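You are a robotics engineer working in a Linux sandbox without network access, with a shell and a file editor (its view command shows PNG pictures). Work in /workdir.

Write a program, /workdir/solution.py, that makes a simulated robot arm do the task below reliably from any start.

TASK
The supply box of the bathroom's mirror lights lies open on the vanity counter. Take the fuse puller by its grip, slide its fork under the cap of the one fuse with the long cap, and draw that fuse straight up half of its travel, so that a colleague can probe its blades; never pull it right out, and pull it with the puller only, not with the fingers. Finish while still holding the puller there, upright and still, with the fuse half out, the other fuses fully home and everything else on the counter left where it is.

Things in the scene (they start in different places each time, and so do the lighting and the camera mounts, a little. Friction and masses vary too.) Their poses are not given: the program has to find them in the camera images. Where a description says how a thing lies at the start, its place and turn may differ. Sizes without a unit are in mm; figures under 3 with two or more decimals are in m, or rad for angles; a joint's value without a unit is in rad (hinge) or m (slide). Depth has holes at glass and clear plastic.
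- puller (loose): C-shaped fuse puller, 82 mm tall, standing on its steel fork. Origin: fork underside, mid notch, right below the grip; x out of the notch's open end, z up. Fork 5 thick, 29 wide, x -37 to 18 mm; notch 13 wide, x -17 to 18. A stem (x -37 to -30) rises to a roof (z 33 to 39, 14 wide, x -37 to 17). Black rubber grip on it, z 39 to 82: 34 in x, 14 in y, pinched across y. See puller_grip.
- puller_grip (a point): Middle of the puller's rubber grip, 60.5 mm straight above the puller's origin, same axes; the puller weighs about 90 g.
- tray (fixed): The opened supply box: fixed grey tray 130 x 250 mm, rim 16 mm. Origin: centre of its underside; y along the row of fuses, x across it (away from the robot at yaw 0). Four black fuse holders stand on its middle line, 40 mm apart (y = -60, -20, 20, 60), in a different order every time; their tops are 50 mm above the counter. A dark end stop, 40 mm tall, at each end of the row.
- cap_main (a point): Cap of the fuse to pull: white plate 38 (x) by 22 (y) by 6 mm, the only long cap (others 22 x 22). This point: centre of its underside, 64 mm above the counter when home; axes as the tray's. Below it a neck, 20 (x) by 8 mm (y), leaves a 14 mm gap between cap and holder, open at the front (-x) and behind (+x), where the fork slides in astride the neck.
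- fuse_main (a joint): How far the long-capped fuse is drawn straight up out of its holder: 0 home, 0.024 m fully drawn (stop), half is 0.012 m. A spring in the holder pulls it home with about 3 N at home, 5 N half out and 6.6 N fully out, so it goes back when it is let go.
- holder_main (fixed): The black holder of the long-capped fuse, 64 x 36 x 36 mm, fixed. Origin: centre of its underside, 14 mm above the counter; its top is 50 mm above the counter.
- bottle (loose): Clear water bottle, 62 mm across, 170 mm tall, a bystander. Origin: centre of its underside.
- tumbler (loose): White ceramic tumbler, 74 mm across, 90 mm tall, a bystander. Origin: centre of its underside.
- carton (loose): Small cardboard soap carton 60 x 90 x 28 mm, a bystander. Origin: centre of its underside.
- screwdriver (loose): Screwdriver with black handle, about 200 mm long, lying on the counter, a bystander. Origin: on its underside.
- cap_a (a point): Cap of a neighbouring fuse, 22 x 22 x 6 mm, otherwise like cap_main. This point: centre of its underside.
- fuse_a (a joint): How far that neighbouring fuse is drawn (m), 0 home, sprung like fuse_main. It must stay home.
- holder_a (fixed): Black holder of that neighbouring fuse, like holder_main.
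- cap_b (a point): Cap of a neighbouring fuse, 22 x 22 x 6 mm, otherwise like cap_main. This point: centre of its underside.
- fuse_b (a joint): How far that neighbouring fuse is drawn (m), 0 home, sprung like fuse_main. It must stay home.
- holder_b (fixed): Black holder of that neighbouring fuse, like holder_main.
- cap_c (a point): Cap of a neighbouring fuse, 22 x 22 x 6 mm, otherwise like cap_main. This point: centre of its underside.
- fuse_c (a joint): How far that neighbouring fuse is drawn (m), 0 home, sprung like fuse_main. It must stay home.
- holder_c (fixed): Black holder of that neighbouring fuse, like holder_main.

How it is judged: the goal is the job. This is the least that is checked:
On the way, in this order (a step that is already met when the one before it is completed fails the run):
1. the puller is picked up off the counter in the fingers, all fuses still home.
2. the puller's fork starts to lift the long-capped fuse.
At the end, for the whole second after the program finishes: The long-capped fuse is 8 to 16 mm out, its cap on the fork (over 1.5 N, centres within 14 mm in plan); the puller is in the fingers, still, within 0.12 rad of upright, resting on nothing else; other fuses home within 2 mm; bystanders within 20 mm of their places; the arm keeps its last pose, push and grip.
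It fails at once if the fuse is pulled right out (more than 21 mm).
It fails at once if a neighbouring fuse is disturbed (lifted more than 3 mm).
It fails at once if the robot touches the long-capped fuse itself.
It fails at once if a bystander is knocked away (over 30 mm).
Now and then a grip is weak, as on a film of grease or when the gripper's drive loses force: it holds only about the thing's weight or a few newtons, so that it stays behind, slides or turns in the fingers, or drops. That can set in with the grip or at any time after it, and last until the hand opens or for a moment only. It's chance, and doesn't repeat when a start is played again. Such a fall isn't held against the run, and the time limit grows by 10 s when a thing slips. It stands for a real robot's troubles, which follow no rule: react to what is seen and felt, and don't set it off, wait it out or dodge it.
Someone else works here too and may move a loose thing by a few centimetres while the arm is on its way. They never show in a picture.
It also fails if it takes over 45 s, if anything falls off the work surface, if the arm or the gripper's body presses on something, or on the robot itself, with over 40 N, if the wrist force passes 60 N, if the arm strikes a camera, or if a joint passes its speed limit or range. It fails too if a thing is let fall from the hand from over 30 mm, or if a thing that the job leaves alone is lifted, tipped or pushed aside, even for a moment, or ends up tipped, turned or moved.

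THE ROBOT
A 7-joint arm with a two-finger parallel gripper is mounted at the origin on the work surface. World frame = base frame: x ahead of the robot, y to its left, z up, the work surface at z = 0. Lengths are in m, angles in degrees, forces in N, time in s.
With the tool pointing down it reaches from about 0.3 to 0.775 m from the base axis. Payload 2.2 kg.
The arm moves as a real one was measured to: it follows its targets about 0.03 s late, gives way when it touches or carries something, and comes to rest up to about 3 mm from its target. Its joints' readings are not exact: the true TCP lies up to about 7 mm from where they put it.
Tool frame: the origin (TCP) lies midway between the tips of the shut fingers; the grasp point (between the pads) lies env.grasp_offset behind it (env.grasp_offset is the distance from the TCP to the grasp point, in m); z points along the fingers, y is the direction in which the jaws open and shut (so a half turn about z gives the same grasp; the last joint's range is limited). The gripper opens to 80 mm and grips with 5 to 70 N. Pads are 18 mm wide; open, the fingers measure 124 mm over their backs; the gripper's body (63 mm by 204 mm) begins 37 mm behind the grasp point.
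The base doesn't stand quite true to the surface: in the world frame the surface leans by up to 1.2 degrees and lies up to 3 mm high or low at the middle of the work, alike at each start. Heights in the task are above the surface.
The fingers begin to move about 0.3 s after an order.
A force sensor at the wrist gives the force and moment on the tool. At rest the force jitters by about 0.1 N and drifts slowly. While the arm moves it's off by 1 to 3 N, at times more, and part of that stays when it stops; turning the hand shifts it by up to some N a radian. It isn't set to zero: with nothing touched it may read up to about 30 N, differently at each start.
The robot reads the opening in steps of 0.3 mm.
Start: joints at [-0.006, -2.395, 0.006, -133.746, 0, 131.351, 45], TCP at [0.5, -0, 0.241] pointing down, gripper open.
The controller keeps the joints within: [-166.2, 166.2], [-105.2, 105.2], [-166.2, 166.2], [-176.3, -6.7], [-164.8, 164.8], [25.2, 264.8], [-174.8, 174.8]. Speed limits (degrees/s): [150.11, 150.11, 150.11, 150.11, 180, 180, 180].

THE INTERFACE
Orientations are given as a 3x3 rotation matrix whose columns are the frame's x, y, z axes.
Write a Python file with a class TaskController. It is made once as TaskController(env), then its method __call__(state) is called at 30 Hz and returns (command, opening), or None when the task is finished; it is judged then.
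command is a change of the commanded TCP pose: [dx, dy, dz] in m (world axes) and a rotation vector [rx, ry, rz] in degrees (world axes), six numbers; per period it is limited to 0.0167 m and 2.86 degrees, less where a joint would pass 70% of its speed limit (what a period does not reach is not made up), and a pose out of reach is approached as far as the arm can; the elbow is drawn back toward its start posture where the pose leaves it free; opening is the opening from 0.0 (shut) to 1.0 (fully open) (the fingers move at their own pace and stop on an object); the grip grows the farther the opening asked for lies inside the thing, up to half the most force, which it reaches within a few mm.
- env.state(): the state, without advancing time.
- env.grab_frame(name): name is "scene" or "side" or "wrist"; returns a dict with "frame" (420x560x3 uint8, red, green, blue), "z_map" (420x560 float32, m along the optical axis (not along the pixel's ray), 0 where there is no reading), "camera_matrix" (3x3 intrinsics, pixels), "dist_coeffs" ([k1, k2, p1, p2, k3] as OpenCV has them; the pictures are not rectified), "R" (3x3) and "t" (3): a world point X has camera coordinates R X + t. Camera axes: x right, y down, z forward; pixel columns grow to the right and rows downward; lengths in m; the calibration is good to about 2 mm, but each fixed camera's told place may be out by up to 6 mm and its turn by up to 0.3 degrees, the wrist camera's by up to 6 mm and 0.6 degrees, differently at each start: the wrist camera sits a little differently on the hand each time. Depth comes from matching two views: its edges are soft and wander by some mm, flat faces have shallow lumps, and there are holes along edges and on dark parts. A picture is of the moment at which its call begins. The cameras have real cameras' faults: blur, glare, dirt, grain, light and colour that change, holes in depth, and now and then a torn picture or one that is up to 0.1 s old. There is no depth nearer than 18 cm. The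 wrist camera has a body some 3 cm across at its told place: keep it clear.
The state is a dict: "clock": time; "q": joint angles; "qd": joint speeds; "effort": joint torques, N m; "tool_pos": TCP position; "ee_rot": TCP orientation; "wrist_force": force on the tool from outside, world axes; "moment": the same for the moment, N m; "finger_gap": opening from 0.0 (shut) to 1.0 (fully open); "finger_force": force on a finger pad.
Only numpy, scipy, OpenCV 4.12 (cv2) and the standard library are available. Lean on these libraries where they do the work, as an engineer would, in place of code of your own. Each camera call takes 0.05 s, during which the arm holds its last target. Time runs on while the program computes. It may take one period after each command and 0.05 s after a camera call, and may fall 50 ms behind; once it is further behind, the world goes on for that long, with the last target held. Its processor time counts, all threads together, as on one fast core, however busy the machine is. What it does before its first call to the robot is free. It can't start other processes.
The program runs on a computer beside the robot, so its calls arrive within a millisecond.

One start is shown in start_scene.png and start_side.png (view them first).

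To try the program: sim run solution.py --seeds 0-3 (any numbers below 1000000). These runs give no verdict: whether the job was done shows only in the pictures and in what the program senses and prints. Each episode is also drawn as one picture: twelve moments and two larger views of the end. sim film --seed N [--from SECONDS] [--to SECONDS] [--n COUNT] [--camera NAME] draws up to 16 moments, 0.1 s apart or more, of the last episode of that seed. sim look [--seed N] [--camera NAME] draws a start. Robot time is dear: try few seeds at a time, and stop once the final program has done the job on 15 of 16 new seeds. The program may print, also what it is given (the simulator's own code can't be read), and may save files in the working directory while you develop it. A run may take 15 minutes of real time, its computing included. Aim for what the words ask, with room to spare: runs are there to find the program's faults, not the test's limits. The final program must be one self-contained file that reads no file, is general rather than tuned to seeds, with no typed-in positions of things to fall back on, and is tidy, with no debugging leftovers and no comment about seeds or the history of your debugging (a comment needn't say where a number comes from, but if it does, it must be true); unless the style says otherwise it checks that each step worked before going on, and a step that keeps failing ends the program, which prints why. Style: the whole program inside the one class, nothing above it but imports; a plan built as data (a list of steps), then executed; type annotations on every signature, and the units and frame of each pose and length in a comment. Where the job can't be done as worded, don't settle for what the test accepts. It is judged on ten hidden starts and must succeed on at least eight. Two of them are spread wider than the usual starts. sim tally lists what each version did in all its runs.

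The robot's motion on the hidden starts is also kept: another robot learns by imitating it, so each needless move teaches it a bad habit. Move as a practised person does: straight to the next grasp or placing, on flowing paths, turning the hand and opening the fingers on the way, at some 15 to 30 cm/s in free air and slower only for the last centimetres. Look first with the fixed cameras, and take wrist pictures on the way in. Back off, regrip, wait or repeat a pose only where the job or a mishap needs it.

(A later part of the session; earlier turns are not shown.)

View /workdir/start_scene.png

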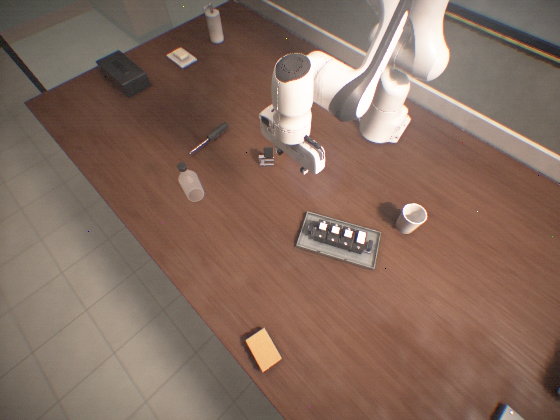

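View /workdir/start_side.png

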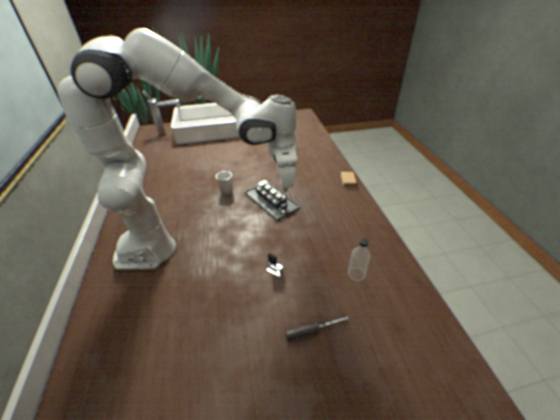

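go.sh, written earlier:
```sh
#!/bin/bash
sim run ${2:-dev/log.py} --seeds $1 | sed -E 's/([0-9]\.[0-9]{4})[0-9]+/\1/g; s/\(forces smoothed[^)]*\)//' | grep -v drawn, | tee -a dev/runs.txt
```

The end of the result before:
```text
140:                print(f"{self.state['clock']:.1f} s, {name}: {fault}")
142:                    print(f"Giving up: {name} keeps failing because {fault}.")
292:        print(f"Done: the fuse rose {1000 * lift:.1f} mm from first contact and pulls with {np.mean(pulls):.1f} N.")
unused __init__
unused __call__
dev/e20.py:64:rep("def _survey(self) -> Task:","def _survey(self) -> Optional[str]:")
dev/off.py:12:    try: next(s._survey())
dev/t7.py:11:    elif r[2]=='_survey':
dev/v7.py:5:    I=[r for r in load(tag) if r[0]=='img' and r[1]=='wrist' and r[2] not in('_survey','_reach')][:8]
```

```bash
cd /workdir && sim run solution.py --seeds 100-103 | tee -a dev/final.txt
```

```text
seed 100: ran (13.52 s, 0.25 s of it while the program computed)
  peaks (forces smoothed over 0.04 s; joint_speed as a share of its limit): {'wrist_N': 6.29, 'joint_speed': 0.46}
  printed:
    8.6 s, draw: the puller slipped at the fuse
    Done: the fuse rose 11.4 mm from first contact and pulls with 6.0 N.
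seed 101: ran (13.69 s, 0.21 s of it while the program computed)
  peaks (forces smoothed over 0.04 s; joint_speed as a share of its limit): {'wrist_N': 6.49, 'joint_speed': 0.28}
  printed:
    8.8 s, draw: the puller slipped at the fuse
    Done: the fuse rose 11.4 mm from first contact and pulls with 5.6 N.
seed 102: ran (10.36 s, 0.26 s of it while the program computed)
  peaks (forces smoothed over 0.04 s; joint_speed as a share of its limit): {'wrist_N': 6.18, 'joint_speed': 0.42}; upsets: ['puller was moved 26 mm at 1.2 s']
  printed:
    Done: the fuse rose 12.2 mm from first contact and pulls with 5.2 N.
seed 103: ran (10.07 s, 0.28 s of it while the program computed)
  peaks (forces smoothed over 0.04 s; joint_speed as a share of its limit): {'wrist_N': 6.29, 'joint_speed': 0.23}; upsets: ['puller was moved 18 mm at 1.1 s']
  printed:
    Done: the fuse rose 12.2 mm from first contact and pulls with 5.6 N.
seed 100 drawn, picture: /workdir/pics/film_83_100.png
seed 101 drawn, picture: /workdir/pics/film_83_101.png
seed 102 drawn, picture: /workdir/pics/film_83_102.png
seed 103 drawn, picture: /workdir/pics/film_83_103.png
4 run
```

View /workdir/pics/film_83_100.png

```bash
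cd /workdir && sim film --seed 100 --from 7.4 --to 10.4 --n 16 --camera wrist; sim film --seed 101 --from 7.6 --to 10.6 --n 16 --camera wrist
```

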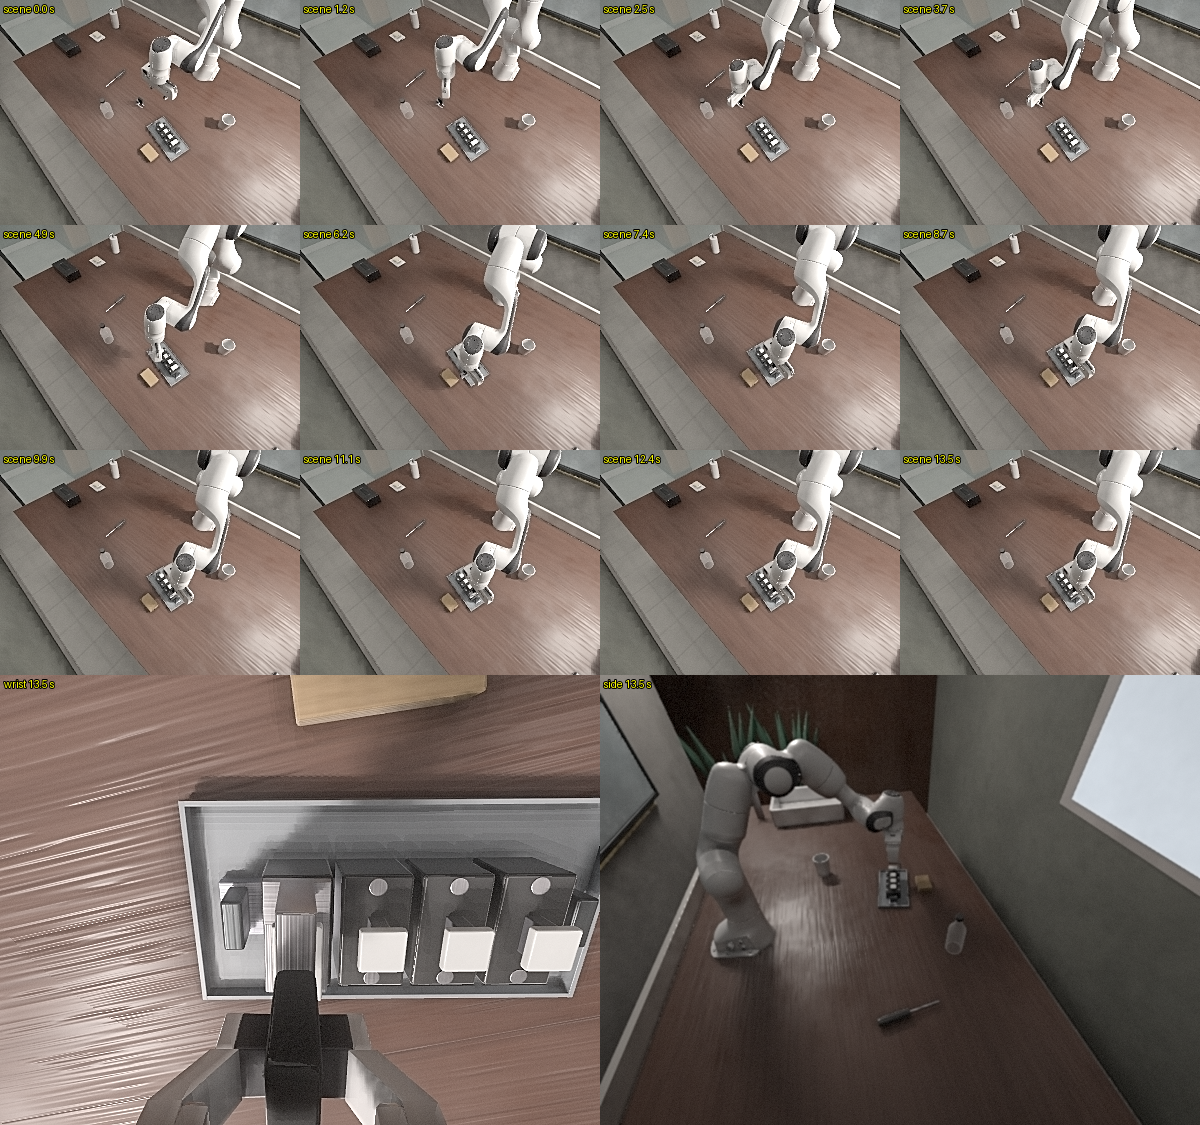

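```text
picture: /workdir/pics/part_2_100.png
picture: /workdir/pics/part_3_101.png
```

View /workdir/pics/part_2_100.png

View /workdir/pics/part_3_101.png

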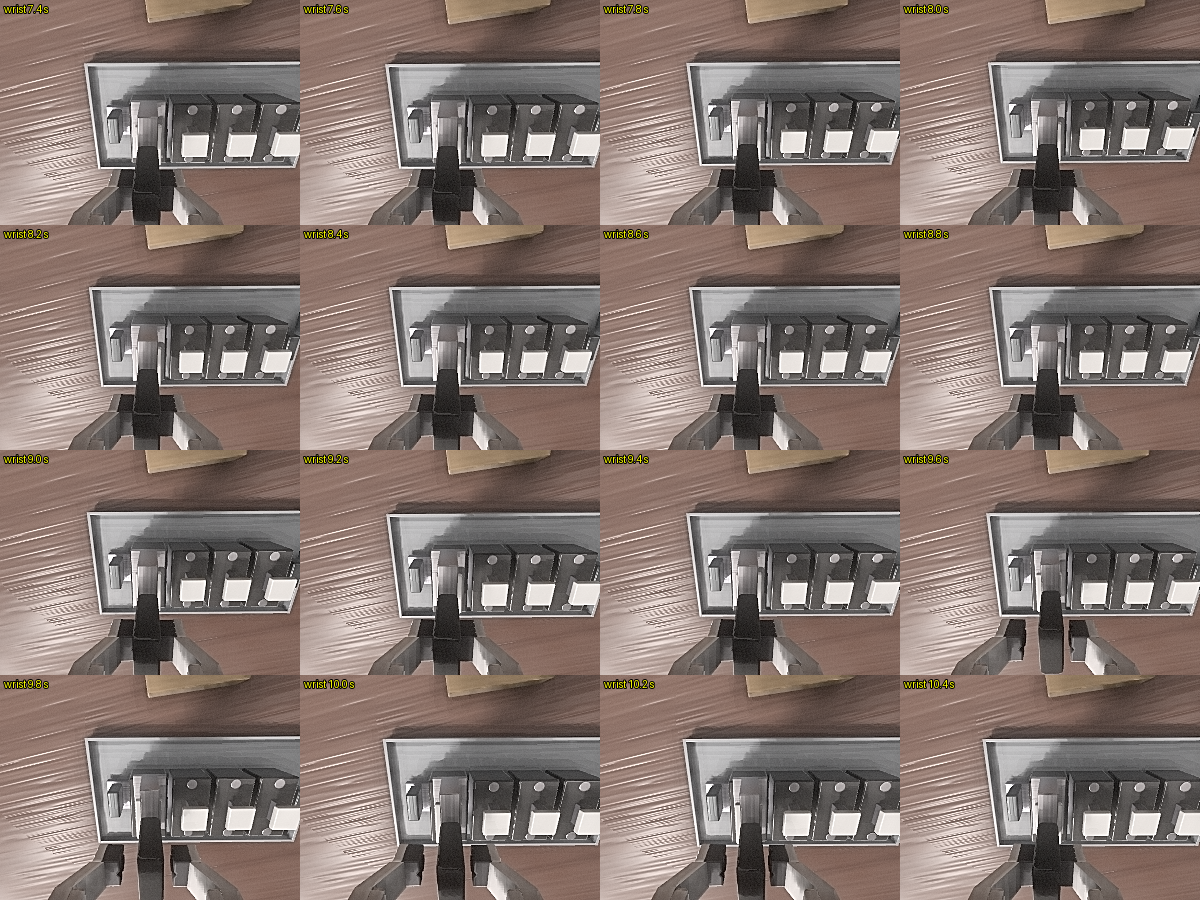

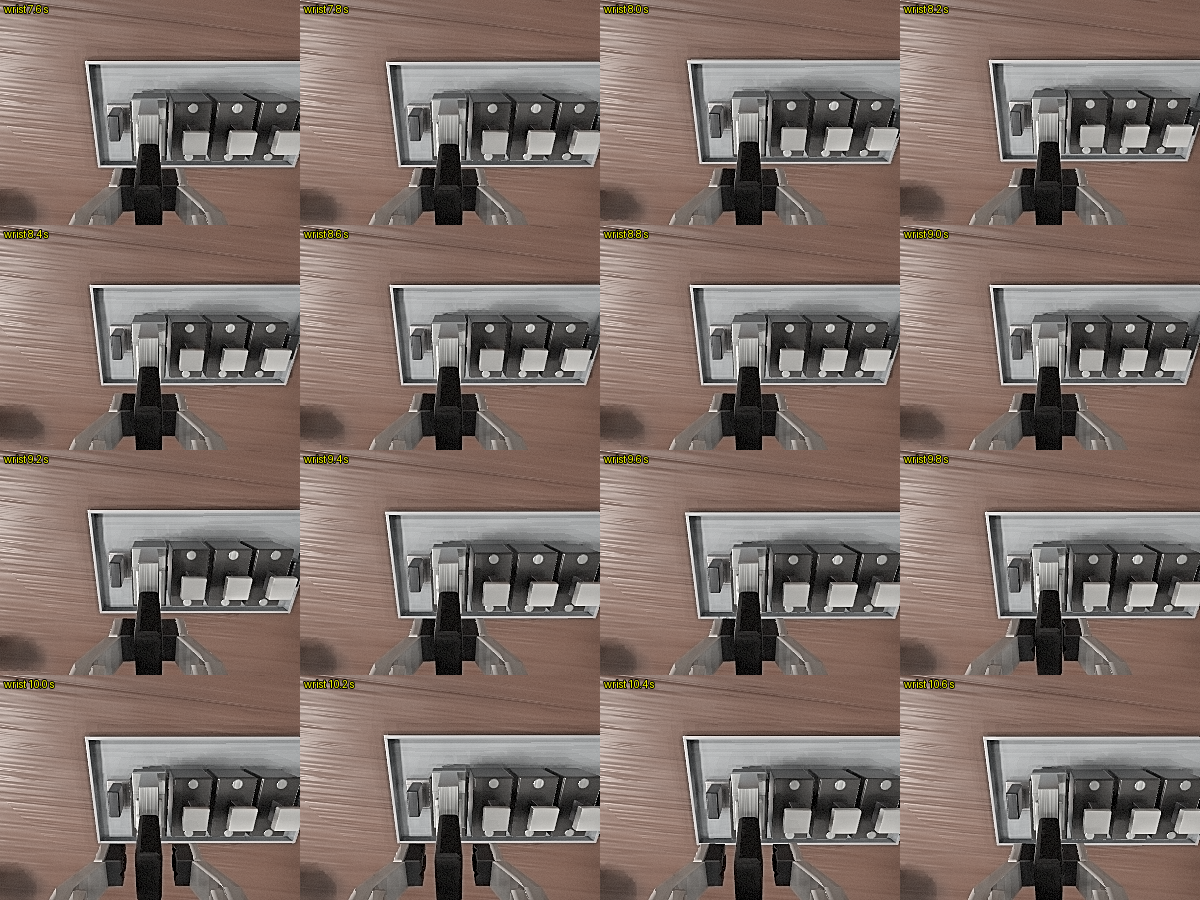

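```bash
cd /workdir && cat >> dev/log.py <<'EOF'
    def _creep(s):
        c=yield from super()._creep(); print('   creep',c); return c
EOF
dev/go.sh 100-101; cat dev/v6.py
```

```text
seed 100: ran (17.19 s, 0.28 s of it while the program computed)
  peaks : {'wrist_N': 6.3, 'joint_speed': 0.46}
  printed:
    r27570031
       ff 3.59 31 gap 13.6
       ff 7.81 35 gap 13.6
       creep -3.9770
    8.6 s, draw: the puller slipped at the fuse
       ff 9.54 0 gap 14.6
       ff 10.41 35 gap 13.6
       creep -0.3929
       ff 10.79 20 gap 13.6
       ff 10.86 17 gap 13.9
       ff 11.34 35 gap 13.6
       creep -3.3118
    12.2 s, draw: the puller slipped at the fuse
       ff 13.31 0 gap 14.6
       ff 14.14 35 gap 13.6
       creep -0.9600
       creep -0.1618
    Done: the fuse rose 11.3 mm from first contact and pulls with 4.9 N.
seed 101: ran (10.07 s, 0.23 s of it while the program computed)
  peaks : {'wrist_N': 6.51, 'joint_speed': 0.28}
  printed:
    r27569784
       creep -0.0258
    Done: the fuse rose 12.1 mm from first contact and pulls with 5.1 N.
2 run
import sys; sys.path.insert(0,'dev')
from u import *
np.set_printoptions(suppress=True,precision=1,linewidth=200,floatmode='fixed')
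S=[r for r in load(sys.argv[1]) if r[0]=='st']; k=int(sys.argv[2]); t0,t1=(map(float,sys.argv[3:5]) if len(sys.argv)>3 else (0,99))
for i in range(1,len(S),k):
    st=S[i][1]; sent=S[i-1][2]
    if t0<=st['clock']<=t1: print('%.2f %-8s'%(st['clock'],S[i][3]),st['tool_pos']*1e3,'yaw %.0f'%np.degrees(np.arctan2(st['ee_rot'][1,0],st['ee_rot'][0,0])),'err',(st['tool_pos']-sent[:3,3])*1e3,'v%3.0f'%(np.linalg.norm(st['tool_pos']-S[i-1][1]['tool_pos'])/(st['clock']-S[i-1][1]['clock'])*1e3),'F',st['wrist_force']-S[0][1]['wrist_force'],'g %.1f %.0f'%(st['finger_gap']*80,st['finger_force']),'trim',S[i][4][:3]*1e3,'fork',None if S[i][5] is None else round(S[i][5][2]*1e3,1),'qd%.0f'%abs(st['qd']).max())
```

```bash
cd /workdir && python3 dev/v6.py r27570031 2 2.6 4.2 | cut -c1-190; echo; python3 dev/v6.py r27570031 2 6.6 12.6 | cut -c1-190; cat dev/v7.py
```

```text
2.62 _grip    [ 520.3 -126.3   63.2] yaw -82 err [-0.6 -0.1  1.3] v 63 F [-1.7  0.8 -0.1] g 55.9 0 trim [ 0.2 -0.0  0.1] fork None qd8
2.69 _grip    [ 520.5 -126.3   60.0] yaw -82 err [-0.4 -0.1  1.2] v 45 F [-1.3  0.7  0.1] g 55.9 0 trim [0.3 0.0 0.0] fork None qd6
2.76 _grip    [ 520.7 -126.2   57.7] yaw -82 err [-0.1 -0.0  0.9] v 32 F [-1.9  0.6  0.1] g 55.9 0 trim [ 0.3  0.0 -0.0] fork None qd4
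2.83 _grip    [ 520.9 -126.1   56.2] yaw -82 err [-0.0  0.0  0.4] v 19 F [-0.8  1.3 -0.0] g 55.9 0 trim [ 0.4  0.0 -0.1] fork None qd2
2.89 _grip    [ 521.0 -126.0   55.6] yaw -82 err [ 0.1  0.2 -0.0] v  6 F [-1.5  1.1  0.2] g 55.9 0 trim [ 0.3 -0.0 -0.1] fork None qd1
2.96 _grip    [ 521.2 -126.1   55.8] yaw -82 err [0.4 0.1 0.1] v  5 F [-1.6  1.0  0.3] g 54.9 0 trim [ 0.3 -0.0 -0.1] fork None qd1
3.02 _grip    [ 521.4 -126.1   55.9] yaw -82 err [0.6 0.1 0.3] v  2 F [-1.3  1.0  0.5] g 49.8 0 trim [ 0.2 -0.1 -0.2] fork None qd1
3.09 _grip    [ 521.4 -126.1   55.9] yaw -82 err [0.5 0.0 0.2] v  2 F [-1.5  1.1  0.4] g 43.7 0 trim [ 0.0 -0.1 -0.2] fork None qd1
3.16 _grip    [ 521.4 -126.2   55.9] yaw -82 err [ 0.5 -0.0  0.2] v  1 F [-1.4  1.2  0.5] g 36.9 0 trim [-0.1 -0.1 -0.3] fork None qd1
3.23 _grip    [ 521.4 -126.3   55.9] yaw -82 err [ 0.5 -0.1  0.2] v  1 F [-1.6  0.9  0.5] g 30.5 0 trim [-0.2 -0.0 -0.3] fork None qd1
3.29 _grip    [ 521.3 -126.3   55.8] yaw -82 err [ 0.4 -0.2  0.2] v  2 F [-1.6  0.8  0.3] g 23.7 0 trim [-0.3 -0.0 -0.4] fork None qd2
3.36 _grip    [ 521.3 -126.3   55.8] yaw -82 err [ 0.5 -0.1  0.2] v  1 F [-1.6  1.1  0.1] g 17.3 0 trim [-0.4  0.0 -0.4] fork None qd1
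3.42 _carry   [ 521.4 -126.3   55.8] yaw -82 err [ 0.5 -0.1  0.2] v  1 F [-1.9  0.9  1.4] g 13.6 35 trim [-0.5  0.0 -0.4] fork 0.2 qd1
3.49 _carry   [ 521.4 -126.2   55.8] yaw -82 err [ 0.5 -0.1 -0.9] v  1 F [-1.5  1.0  1.0] g 13.6 35 trim [-0.6  0.0 -0.4] fork 0.2 qd1
3.56 _carry   [ 521.3 -126.2   56.2] yaw -82 err [ 0.5 -0.0 -3.9] v 10 F [-1.4  1.0 -1.6] g 13.6 35 trim [-0.7  0.1 -0.1] fork 0.6 qd3
3.62 _carry   [ 521.6 -126.5   59.2] yaw -82 err [ 0.8 -0.2 -6.6] v 59 F [-1.5  0.6 -1.6] g 13.6 30 trim [-0.7  0.1 -0.1] fork 3.5 qd10
3.69 _carry   [ 522.3 -126.7   66.3] yaw -82 err [ 1.5 -0.3 -7.4] v123 F [-1.7  0.7 -1.4] g 13.6 30 trim [-0.7  0.1 -0.1] fork 10.6 qd18
3.76 _carry   [ 522.7 -126.6   76.9] yaw -82 err [ 2.0 -0.2 -7.1] v170 F [-1.0  1.1 -1.9] g 13.6 30 trim [-0.7  0.1 -0.1] fork 21.2 qd24
3.83 _carry   [ 522.7 -126.6   89.7] yaw -82 err [ 2.0 -0.1 -6.9] v197 F [-1.2  0.9 -1.1] g 13.6 30 trim [-0.7  0.1 -0.1] fork 34.0 qd27
3.89 _carry   [ 522.6 -126.5  103.9] yaw -82 err [ 1.9  0.1 -7.1] v218 F [-1.8  1.8 -1.6] g 13.6 30 trim [-0.7  0.1 -0.1] fork 48.2 qd29
4.01 _carry   [ 522.7 -125.3  130.2] yaw -81 err [ 0.1 -3.1 -2.4] v221 F [-1.7 -0.4  0.2] g 13.6 30 trim [-0.7  0.1 -0.1] fork 74.5 qd24
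4.08 _carry   [ 523.4 -121.3  140.2] yaw -80 err [-1.9 -5.3 -1.6] v159 F [-2.1 -0.2  0.1] g 13.6 30 trim [-0.7  0.1 -0.1] fork 84.5 qd18
4.14 _carry   [ 526.4 -112.9  147.5] yaw -78 err [-2.7 -5.7 -1.3] v182 F [-1.8  0.1  0.7] g 13.6 30 trim [-0.7  0.1 -0.1] fork 91.7 qd13

6.62 _insert  [619.8 201.7 115.7] yaw -12 err [ 1.5 -0.4  0.0] v 57 F [-0.0 -0.2 -0.3] g 13.6 30 trim [-1.3  0.1  0.9] fork 55.5 qd13
6.69 _insert  [616.0 202.7 115.4] yaw -12 err [ 1.6 -0.3 -0.2] v 59 F [ 0.3  0.3 -0.8] g 13.6 30 trim [-1.3  0.1  0.9] fork 55.3 qd13
6.76 _insert  [612.1 203.6 115.4] yaw -12 err [ 1.6 -0.2 -0.3] v 60 F [-0.4 -0.2 -1.2] g 13.6 30 trim [-1.4  0.1  1.0] fork 55.2 qd13
6.83 _insert  [608.1 204.5 115.5] yaw -12 err [ 1.5 -0.2 -0.1] v 61 F [-0.2 -0.3 -0.9] g 13.6 30 trim [-1.4  0.1  1.0] fork 55.4 qd13
6.89 _insert  [604.1 205.4 115.8] yaw -12 err [ 1.5 -0.2  0.1] v 60 F [-0.9  0.3 -0.4] g 13.6 30 trim [-1.4  0.0  1.0] fork 55.6 qd13
6.96 _insert  [600.2 206.1 115.8] yaw -12 err [ 1.4 -0.3  0.2] v 58 F [-0.1  0.1 -0.7] g 13.6 30 trim [-1.4  0.0  0.9] fork 55.7 qd13
7.03 _insert  [596.3 206.9 115.7] yaw -12 err [ 1.3 -0.4  0.1] v 58 F [-0.4 -0.1 -0.8] g 13.6 30 trim [-1.4  0.0  0.9] fork 55.6 qd12
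7.09 _insert  [592.7 207.7 115.6] yaw -12 err [ 0.9 -0.3 -0.0] v 53 F [-0.1 -0.2 -1.3] g 13.6 30 trim [-1.3  0.0  0.9] fork 55.5 qd11
7.16 _insert  [589.7 208.4 115.6] yaw -12 err [ 0.4 -0.1 -0.1] v 45 F [-0.6 -0.0 -0.9] g 13.6 30 trim [-1.2  0.0  0.9] fork 55.4 qd8
7.22 _insert  [587.5 208.9 115.7] yaw -12 err [ 0.2 -0.0  0.1] v 29 F [-0.1  0.3 -0.7] g 13.6 30 trim [-1.1  0.0  0.9] fork 55.6 qd6
7.29 _insert  [586.1 209.0 115.7] yaw -12 err [ 0.1 -0.2  0.1] v 17 F [-0.2 -0.1 -0.8] g 13.6 30 trim [-1.0  0.0  0.9] fork 55.6 qd4
7.41 _draw    [585.0 209.2 115.7] yaw -12 err [-0.4 -0.2 -0.2] v  8 F [-0.5  0.1 -1.0] g 13.6 30 trim [-0.9  0.1  0.9] fork 55.6 qd1
7.47 _draw    [585.1 209.1 115.8] yaw -13 err [-0.4 -0.3 -0.6] v  4 F [-0.2  0.1 -1.2] g 13.6 30 trim [-0.8  0.1  1.0] fork 55.7 qd2
7.54 _draw    [585.3 209.0 116.3] yaw -13 err [-0.2 -0.4 -0.9] v 10 F [-0.2 -0.0 -1.1] g 13.6 30 trim [-0.8  0.2  1.1] fork 56.2 qd2
7.61 _draw    [585.7 209.1 117.4] yaw -13 err [ 0.1 -0.3 -1.0] v 20 F [-0.1 -0.2 -1.0] g 13.6 30 trim [-0.8  0.3  1.2] fork 57.3 qd2
7.67 _draw    [585.7 209.3 118.9] yaw -13 err [ 0.2 -0.0 -1.0] v 24 F [-0.4  0.1 -0.9] g 13.6 30 trim [-0.9  0.3  1.3] fork 58.8 qd3
7.74 _draw    [585.2 209.3 120.2] yaw -13 err [-0.2 -0.0 -1.4] v 22 F [ 0.4  0.2 -2.9] g 13.6 30 trim [-0.8  0.3  1.4] fork 60.1 qd4
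7.81 _draw    [585.0 209.3 121.6] yaw -12 err [-0.4 -0.1 -2.0] v 22 F [ 0.5  0.3 -4.6] g 13.6 35 trim [-0.7  0.3  1.7] fork 61.5 qd3
7.88 _draw    [585.0 209.2 123.0] yaw -12 err [-0.3 -0.1 -2.6] v 20 F [-0.1 -0.4 -5.0] g 13.6 35 trim [-0.7  0.3  2.0] fork 62.9 qd3
7.94 _draw    [585.0 209.2 124.7] yaw -12 err [-0.3 -0.1 -2.6] v 29 F [ 0.3  0.1 -5.1] g 13.6 35 trim [-0.6  0.4  2.5] fork 64.6 qd4
8.01 _draw    [585.0 209.2 126.8] yaw -12 err [-0.3 -0.1 -1.9] v 31 F [ 0.0  0.2 -5.4] g 13.6 35 trim [-0.5  0.4  2.8] fork 66.7 qd4
8.07 _draw    [585.0 209.2 128.7] yaw -12 err [-0.3 -0.1 -1.0] v 26 F [ 0.1 -0.1 -5.7] g 13.6 35 trim [-0.5  0.4  3.0] fork 68.6 qd3
8.14 _draw    [585.0 209.2 129.9] yaw -12 err [-0.2 -0.1 -0.6] v 15 F [ 0.4  0.1 -5.8] g 13.6 35 trim [-0.4  0.5  3.1] fork 69.8 qd2
8.21 _draw    [585.0 209.2 130.4] yaw -12 err [-0.2 -0.1 -0.6] v  4 F [ 0.2  0.1 -5.8] g 13.6 35 trim [-0.4  0.5  3.2] fork 70.3 qd2
8.28 _draw    [585.0 209.2 130.4] yaw -12 err [-0.2 -0.1 -0.7] v  1 F [ 0.2 -0.1 -5.6] g 13.6 35 trim [-0.3  0.5  3.3] fork 70.3 qd2
8.34 _draw    [585.0 209.2 130.4] yaw -12 err [-0.2 -0.1 -0.7] v  1 F [ 0.2  0.2 -6.0] g 13.6 35 trim [-0.3  0.6  3.5] fork 70.3 qd2
8.41 _draw    [585.0 209.2 130.4] yaw -12 err [-0.2 -0.1 -0.7] v  1 F [ 0.3  0.2 -6.2] g 13.6 35 trim [-0.3  0.6  3.7] fork 70.3 qd2
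8.47 _draw    [585.1 209.2 130.5] yaw -12 err [-0.1 -0.1 -0.6] v  2 F [ 0.1  0.1 -6.2] g 13.6 35 trim [-0.2  0.6  3.8] fork 70.4 qd2
8.54 _draw    [585.0 209.2 130.6] yaw -12 err [-0.2 -0.1 -0.5] v  2 F [ 0.2  0.1 -6.1] g 13.6 35 trim [-0.2  0.6  3.9] fork 70.7 qd1
8.71 _regrip  [585.0 209.2 130.8] yaw -12 err [-0.2 -0.1  0.1] v  0 F [-0.1  0.2 -5.8] g 13.6 35 trim [-0.2  0.6  3.9] fork 70.7 qd0
8.78 _regrip  [585.0 209.2 130.8] yaw -12 err [-0.2 -0.1  1.0] v  2 F [-0.0  0.0 -5.4] g 13.6 35 trim [-0.1  0.7  3.8] fork 70.7 qd1
8.84 _regrip  [585.0 209.2 130.7] yaw -12 err [-0.2 -0.1  2.3] v  2 F [ 0.1 -0.1 -4.7] g 13.6 35 trim [-0.1  0.7  3.5] fork 70.6 qd2
8.91 _regrip  [584.7 209.2 129.8] yaw -12 err [-0.5 -0.2  3.3] v 19 F [ 0.6  0.2 -4.1] g 13.6 35 trim [-0.0  0.7  3.0] fork 69.7 qd2
8.97 _regrip  [584.7 209.2 127.4] yaw -12 err [-0.5 -0.2  3.4] v 41 F [ 0.4  0.2 -3.4] g 13.6 35 trim [0.1 0.8 2.5] fork 67.3 qd5
9.04 _regrip  [584.8 209.3 123.8] yaw -12 err [-0.5 -0.1  2.8] v 58 F [-0.4 -0.2 -2.6] g 13.6 35 trim [0.2 0.8 2.1] fork 63.7 qd7
9.11 _regrip  [584.9 209.4 119.8] yaw -12 err [-0.3 -0.0  1.8] v 57 F [-1.0 -0.3 -1.1] g 13.6 35 trim [0.3 0.8 1.9] fork 59.7 qd7
9.18 _regrip  [585.4 209.5 117.1] yaw -12 err [0.1 0.0 1.7] v 37 F [-0.5  0.1 -0.9] g 13.6 35 trim [0.3 0.8 1.8] fork 57.0 qd5
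9.24 _regrip  [585.6 209.5 116.3] yaw -12 err [ 0.3  0.1 -0.8] v  4 F [-0.7 -0.1 -1.1] g 13.6 35 trim [0.2 0.8 1.9] fork 56.2 qd1
9.31 _regrip  [586.0 209.7 117.3] yaw -12 err [0.8 0.3 0.2] v 20 F [ 0.4 -0.5 -1.3] g 13.6 35 trim [0.1 0.7 2.0] fork 57.2 qd2
9.38 _regrip  [586.2 209.9 118.3] yaw -12 err [1.0 0.4 1.1] v 10 F [ 0.0  0.1 -0.6] g 13.6 35 trim [-0.1  0.6  1.8] fork 58.2 qd1
9.44 _regrip  [585.9 209.7 118.3] yaw -12 err [0.7 0.3 1.2] v  8 F [-0.3 -0.1 -0.9] g 13.6 35 trim [-0.3  0.5  1.5] fork 58.2 qd2
9.51 _regrip  [585.6 209.6 118.1] yaw -12 err [0.4 0.2 1.0] v  4 F [-0.5  0.1 -0.9] g 13.6 35 trim [-0.4  0.5  1.3] fork 58.0 qd1
9.57 _regrip  [585.6 209.5 118.0] yaw -12 err [0.4 0.1 0.9] v  1 F [-0.2 -0.3  0.4] g 16.9 0 trim [-0.5  0.5  1.1] fork 57.9 qd1
9.64 _regrip  [585.6 209.5 118.0] yaw -12 err [0.3 0.1 0.9] v  1 F [-0.3  0.1  0.1] g 22.7 0 trim [-0.6  0.5  0.9] fork 57.9 qd1
9.71 _regrip  [585.5 209.5 118.0] yaw -12 err [0.3 0.1 1.2] v  2 F [-0.3 -0.3  0.1] g 28.1 0 trim [-0.6  0.4  0.7] fork 57.9 qd1
9.78 _regrip  [585.3 209.4 117.7] yaw -12 err [ 0.1 -0.0  2.0] v  8 F [-0.3  0.2  0.1] g 29.5 0 trim [-0.7  0.4  0.3] fork 57.6 qd1
9.84 _regrip  [584.8 209.3 116.7] yaw -12 err [-0.4 -0.1  2.0] v 18 F [-0.8 -0.1  0.6] g 29.8 0 trim [-0.6  0.4 -0.0] fork 56.6 qd2
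9.91 _regrip  [584.6 209.3 115.1] yaw -12 err [-0.6 -0.2  1.4] v 26 F [-0.7  0.3  0.4] g 29.8 0 trim [-0.5  0.5 -0.3] fork 55.0 qd3
9.97 _regrip  [584.9 209.3 113.3] yaw -12 err [-0.4 -0.1  0.7] v 26 F [-0.9  0.2  0.2] g 30.2 0 trim [-0.4  0.5 -0.4] fork 53.2 qd4
10.04 _regrip  [585.0 209.3 111.9] yaw -12 err [-0.2 -0.1  0.2] v 20 F [-0.4 -0.2  0.2] g 30.2 0 trim [-0.3  0.5 -0.4] fork 51.8 qd2
10.11 _regrip  [585.1 209.3 110.9] yaw -12 err [-0.2 -0.2  0.2] v 11 F [-0.4 -0.5 -0.0] g 30.2 0 trim [-0.3  0.6 -0.3] fork 50.8 qd1
10.18 _regrip  [585.1 209.3 110.5] yaw -12 err [-0.2 -0.1 -0.1] v  4 F [-0.4 -0.0  0.0] g 30.2 0 trim [-0.2  0.6 -0.3] fork 50.4 qd1
10.24 _regrip  [585.1 209.5 110.5] yaw -12 err [-0.1  0.0 -0.1] v  3 F [-0.2  0.2  0.3] g 26.8 0 trim [-0.2  0.6 -0.3] fork 50.4 qd1
10.31 _regrip  [585.1 209.5 110.5] yaw -12 err [-0.1  0.0 -0.1] v  1 F [-0.7 -0.1  0.0] g 20.7 0 trim [-0.2  0.6 -0.3] fork 50.4 qd1
10.38 _regrip  [585.2 209.4 110.5] yaw -12 err [-0.1 -0.1 -0.1] v  4 F [-0.5 -0.4  0.3] g 14.2 0 trim [-0.1  0.6 -0.2] fork 50.4 qd1
10.44 _insert  [585.2 209.4 110.5] yaw -12 err [-0.1 -0.1 -0.1] v  2 F [-0.7 -0.2  0.4] g 13.6 35 trim [-0.1  0.6 -0.2] fork 50.4 qd1
10.56 _insert  [585.2 209.5 110.5] yaw -12 err [-0.0  0.0 -0.9] v  3 F [-0.6 -0.2 -0.7] g 13.6 35 trim [-0.1  0.6 -0.1] fork 50.4 qd0
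10.62 _insert  [585.3 209.5 110.7] yaw -12 err [ 0.1  0.1 -1.6] v  5 F [-0.7  0.1 -1.0] g 13.6 35 trim [-0.1  0.6  0.1] fork 50.5 qd1
10.69 _insert  [585.6 209.6 111.2] yaw -12 err [ 0.5  0.1 -1.9] v 11 F [-0.7  0.1 -1.2] g 13.6 35 trim [-0.2  0.6  0.5] fork 51.1 qd1
10.76 _insert  [585.9 209.7 112.3] yaw -12 err [ 0.8  0.3 -1.5] v 18 F [-0.6  0.1 -0.7] g 13.6 35 trim [-0.4  0.5  0.8] fork 52.2 qd2
10.82 _insert  [585.8 209.8 113.7] yaw -12 err [ 0.6  0.3 -0.9] v 21 F [-0.4 -0.1 -0.7] g 13.9 18 trim [-0.5  0.5  0.9] fork 53.6 qd4
10.94 _draw    [585.5 209.7 115.8] yaw -12 err [0.4 0.2 0.2] v 17 F [-0.4  0.3 -0.4] g 13.9 17 trim [-0.6  0.4  0.9] fork 55.7 qd1
11.01 _draw    [585.5 209.6 116.0] yaw -12 err [0.4 0.2 0.0] v  2 F [-0.9  0.4 -0.9] g 13.9 17 trim [-0.7  0.4  0.8] fork 55.9 qd0
11.07 _draw    [585.5 209.5 116.0] yaw -12 err [ 0.4  0.1 -0.7] v  2 F [-0.8  0.2 -1.0] g 13.9 17 trim [-0.8  0.4  0.9] fork 55.9 qd1
11.14 _draw    [585.5 209.5 116.4] yaw -12 err [ 0.4  0.1 -1.4] v  8 F [-0.7  0.5 -1.4] g 13.9 17 trim [-0.9  0.3  1.1] fork 56.3 qd1
11.21 _draw    [585.5 209.5 117.7] yaw -12 err [ 0.4  0.1 -1.6] v 23 F [-0.4  0.7 -1.3] g 13.9 17 trim [-0.9  0.3  1.3] fork 57.6 qd3
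11.28 _draw    [585.5 209.6 120.0] yaw -12 err [ 0.4  0.2 -1.1] v 36 F [-0.1  0.3 -1.7] g 13.9 17 trim [-1.0  0.3  1.4] fork 59.9 qd4
11.34 _draw    [585.3 209.5 122.2] yaw -12 err [ 0.2  0.1 -0.9] v 31 F [ 0.8  0.5 -4.3] g 13.6 35 trim [-1.1  0.3  1.4] fork 62.1 qd4
11.41 _draw    [585.1 209.4 123.3] yaw -12 err [-0.0 -0.0 -1.8] v 13 F [ 0.3  0.4 -5.0] g 13.6 35 trim [-1.1  0.3  1.6] fork 63.2 qd1
11.47 _draw    [585.1 209.4 124.1] yaw -12 err [ 0.0  0.0 -2.7] v 14 F [ 0.7  0.5 -5.1] g 13.6 35 trim [-1.1  0.3  2.0] fork 64.0 qd2
11.54 _draw    [585.1 209.4 125.7] yaw -12 err [ 0.0  0.0 -2.6] v 25 F [ 0.3  1.1 -5.5] g 13.6 35 trim [-1.1  0.3  2.5] fork 65.6 qd3
11.61 _draw    [585.1 209.3 127.8] yaw -12 err [-0.0 -0.1 -1.7] v 32 F [ 0.1  0.0 -5.6] g 13.6 35 trim [-1.1  0.3  2.8] fork 67.7 qd4
11.68 _draw    [585.0 209.3 129.7] yaw -12 err [-0.0 -0.0 -0.6] v 26 F [ 0.2  0.4 -6.1] g 13.6 35 trim [-1.1  0.3  2.9] fork 69.6 qd2
11.74 _draw    [585.0 209.2 130.6] yaw -12 err [-0.1 -0.1 -0.2] v 10 F [ 0.4  0.3 -5.8] g 13.6 35 trim [-1.1  0.3  2.9] fork 70.5 qd1
11.81 _draw    [585.0 209.3 130.8] yaw -12 err [-0.1 -0.0 -0.3] v  1 F [ 0.2  0.5 -5.2] g 13.6 35 trim [-1.1  0.3  3.0] fork 70.7 qd0
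11.88 _draw    [585.0 209.3 130.8] yaw -12 err [-0.1 -0.0 -0.3] v  1 F [ 0.3  0.3 -5.5] g 13.6 35 trim [-1.1  0.3  3.1] fork 70.7 qd0
11.94 _draw    [585.0 209.3 130.8] yaw -12 err [-0.1 -0.1 -0.3] v  1 F [ 0.4  0.6 -5.3] g 13.6 35 trim [-1.1  0.3  3.1] fork 70.7 qd0
12.01 _draw    [585.0 209.3 130.7] yaw -12 err [-0.1 -0.0 -0.4] v  1 F [ 0.3  0.4 -5.7] g 13.6 35 trim [-1.0  0.4  3.2] fork 70.6 qd0
12.07 _draw    [585.0 209.3 130.8] yaw -12 err [-0.1 -0.0 -0.3] v  2 F [ 0.6 -0.1 -5.5] g 13.6 35 trim [-1.0  0.4  3.3] fork 70.7 qd0
12.19 _regrip  [585.0 209.3 130.8] yaw -12 err [-0.1 -0.1 -0.3] v  0 F [ 0.5  0.1 -5.8] g 13.6 35 trim [-1.0  0.4  3.3] fork 70.7 qd0
12.31 _regrip  [585.0 209.3 130.8] yaw -12 err [-0.1 -0.1  0.4] v  2 F [ 0.3  0.2 -5.1] g 13.6 35 trim [-1.0  0.4  3.3] fork 70.6 qd0
12.38 _regrip  [584.8 209.2 130.6] yaw -12 err [-0.3 -0.1  1.4] v  7 F [ 0.5  0.4 -4.9] g 13.6 35 trim [-0.9  0.4  3.2] fork 70.5 qd1
12.44 _regrip  [584.2 209.1 129.9] yaw -12 err [-0.9 -0.2  2.4] v 17 F [ 0.4  0.7 -4.5] g 13.6 35 trim [-0.8  0.5  2.8] fork 69.8 qd1
12.51 _regrip  [584.0 209.1 128.4] yaw -12 err [-1.1 -0.3  3.1] v 26 F [ 0.2  0.4 -3.9] g 13.6 35 trim [-0.6  0.5  2.4] fork 68.3 qd4
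12.57 _regrip  [584.1 209.1 125.4] yaw -12 err [-1.0 -0.3  2.8] v 51 F [-0.0  0.7 -3.1] g 13.6 35 trim [-0.3  0.6  1.9] fork 65.3 qd6
import sys; sys.path.insert(0,'dev')
from u import *
rows=[]
for tag in sys.argv[1:]:
    I=[r for r in load(tag) if r[0]=='img' and r[1]=='wrist' and r[2] not in('_survey','_reach')][:8]
    ims=[]
    for r in I:
        im=cv2.resize(r[3]['frame'][170:420,210:350,::-1],None,fx=2,fy=2,interpolation=cv2.INTER_CUBIC); m=cv2.resize((r[3]['z_map'][170:420,210:350]==0).astype(np.uint8),None,fx=2,fy=2)
        cv2.drawContours(im,cv2.findContours(m,1,1)[0],-1,(0,255,0),1)
        cv2.putText(im,'%s t%.2f'%(r[2],r[4]['clock']),(5,20),0,.6,(255,0,255),2); ims.append(im)
    while len(ims)<8: ims.append(ims[0]*0)
    rows.append(np.hstack(ims))
cv2.imwrite('pics/h.png',np.vstack(rows))
```

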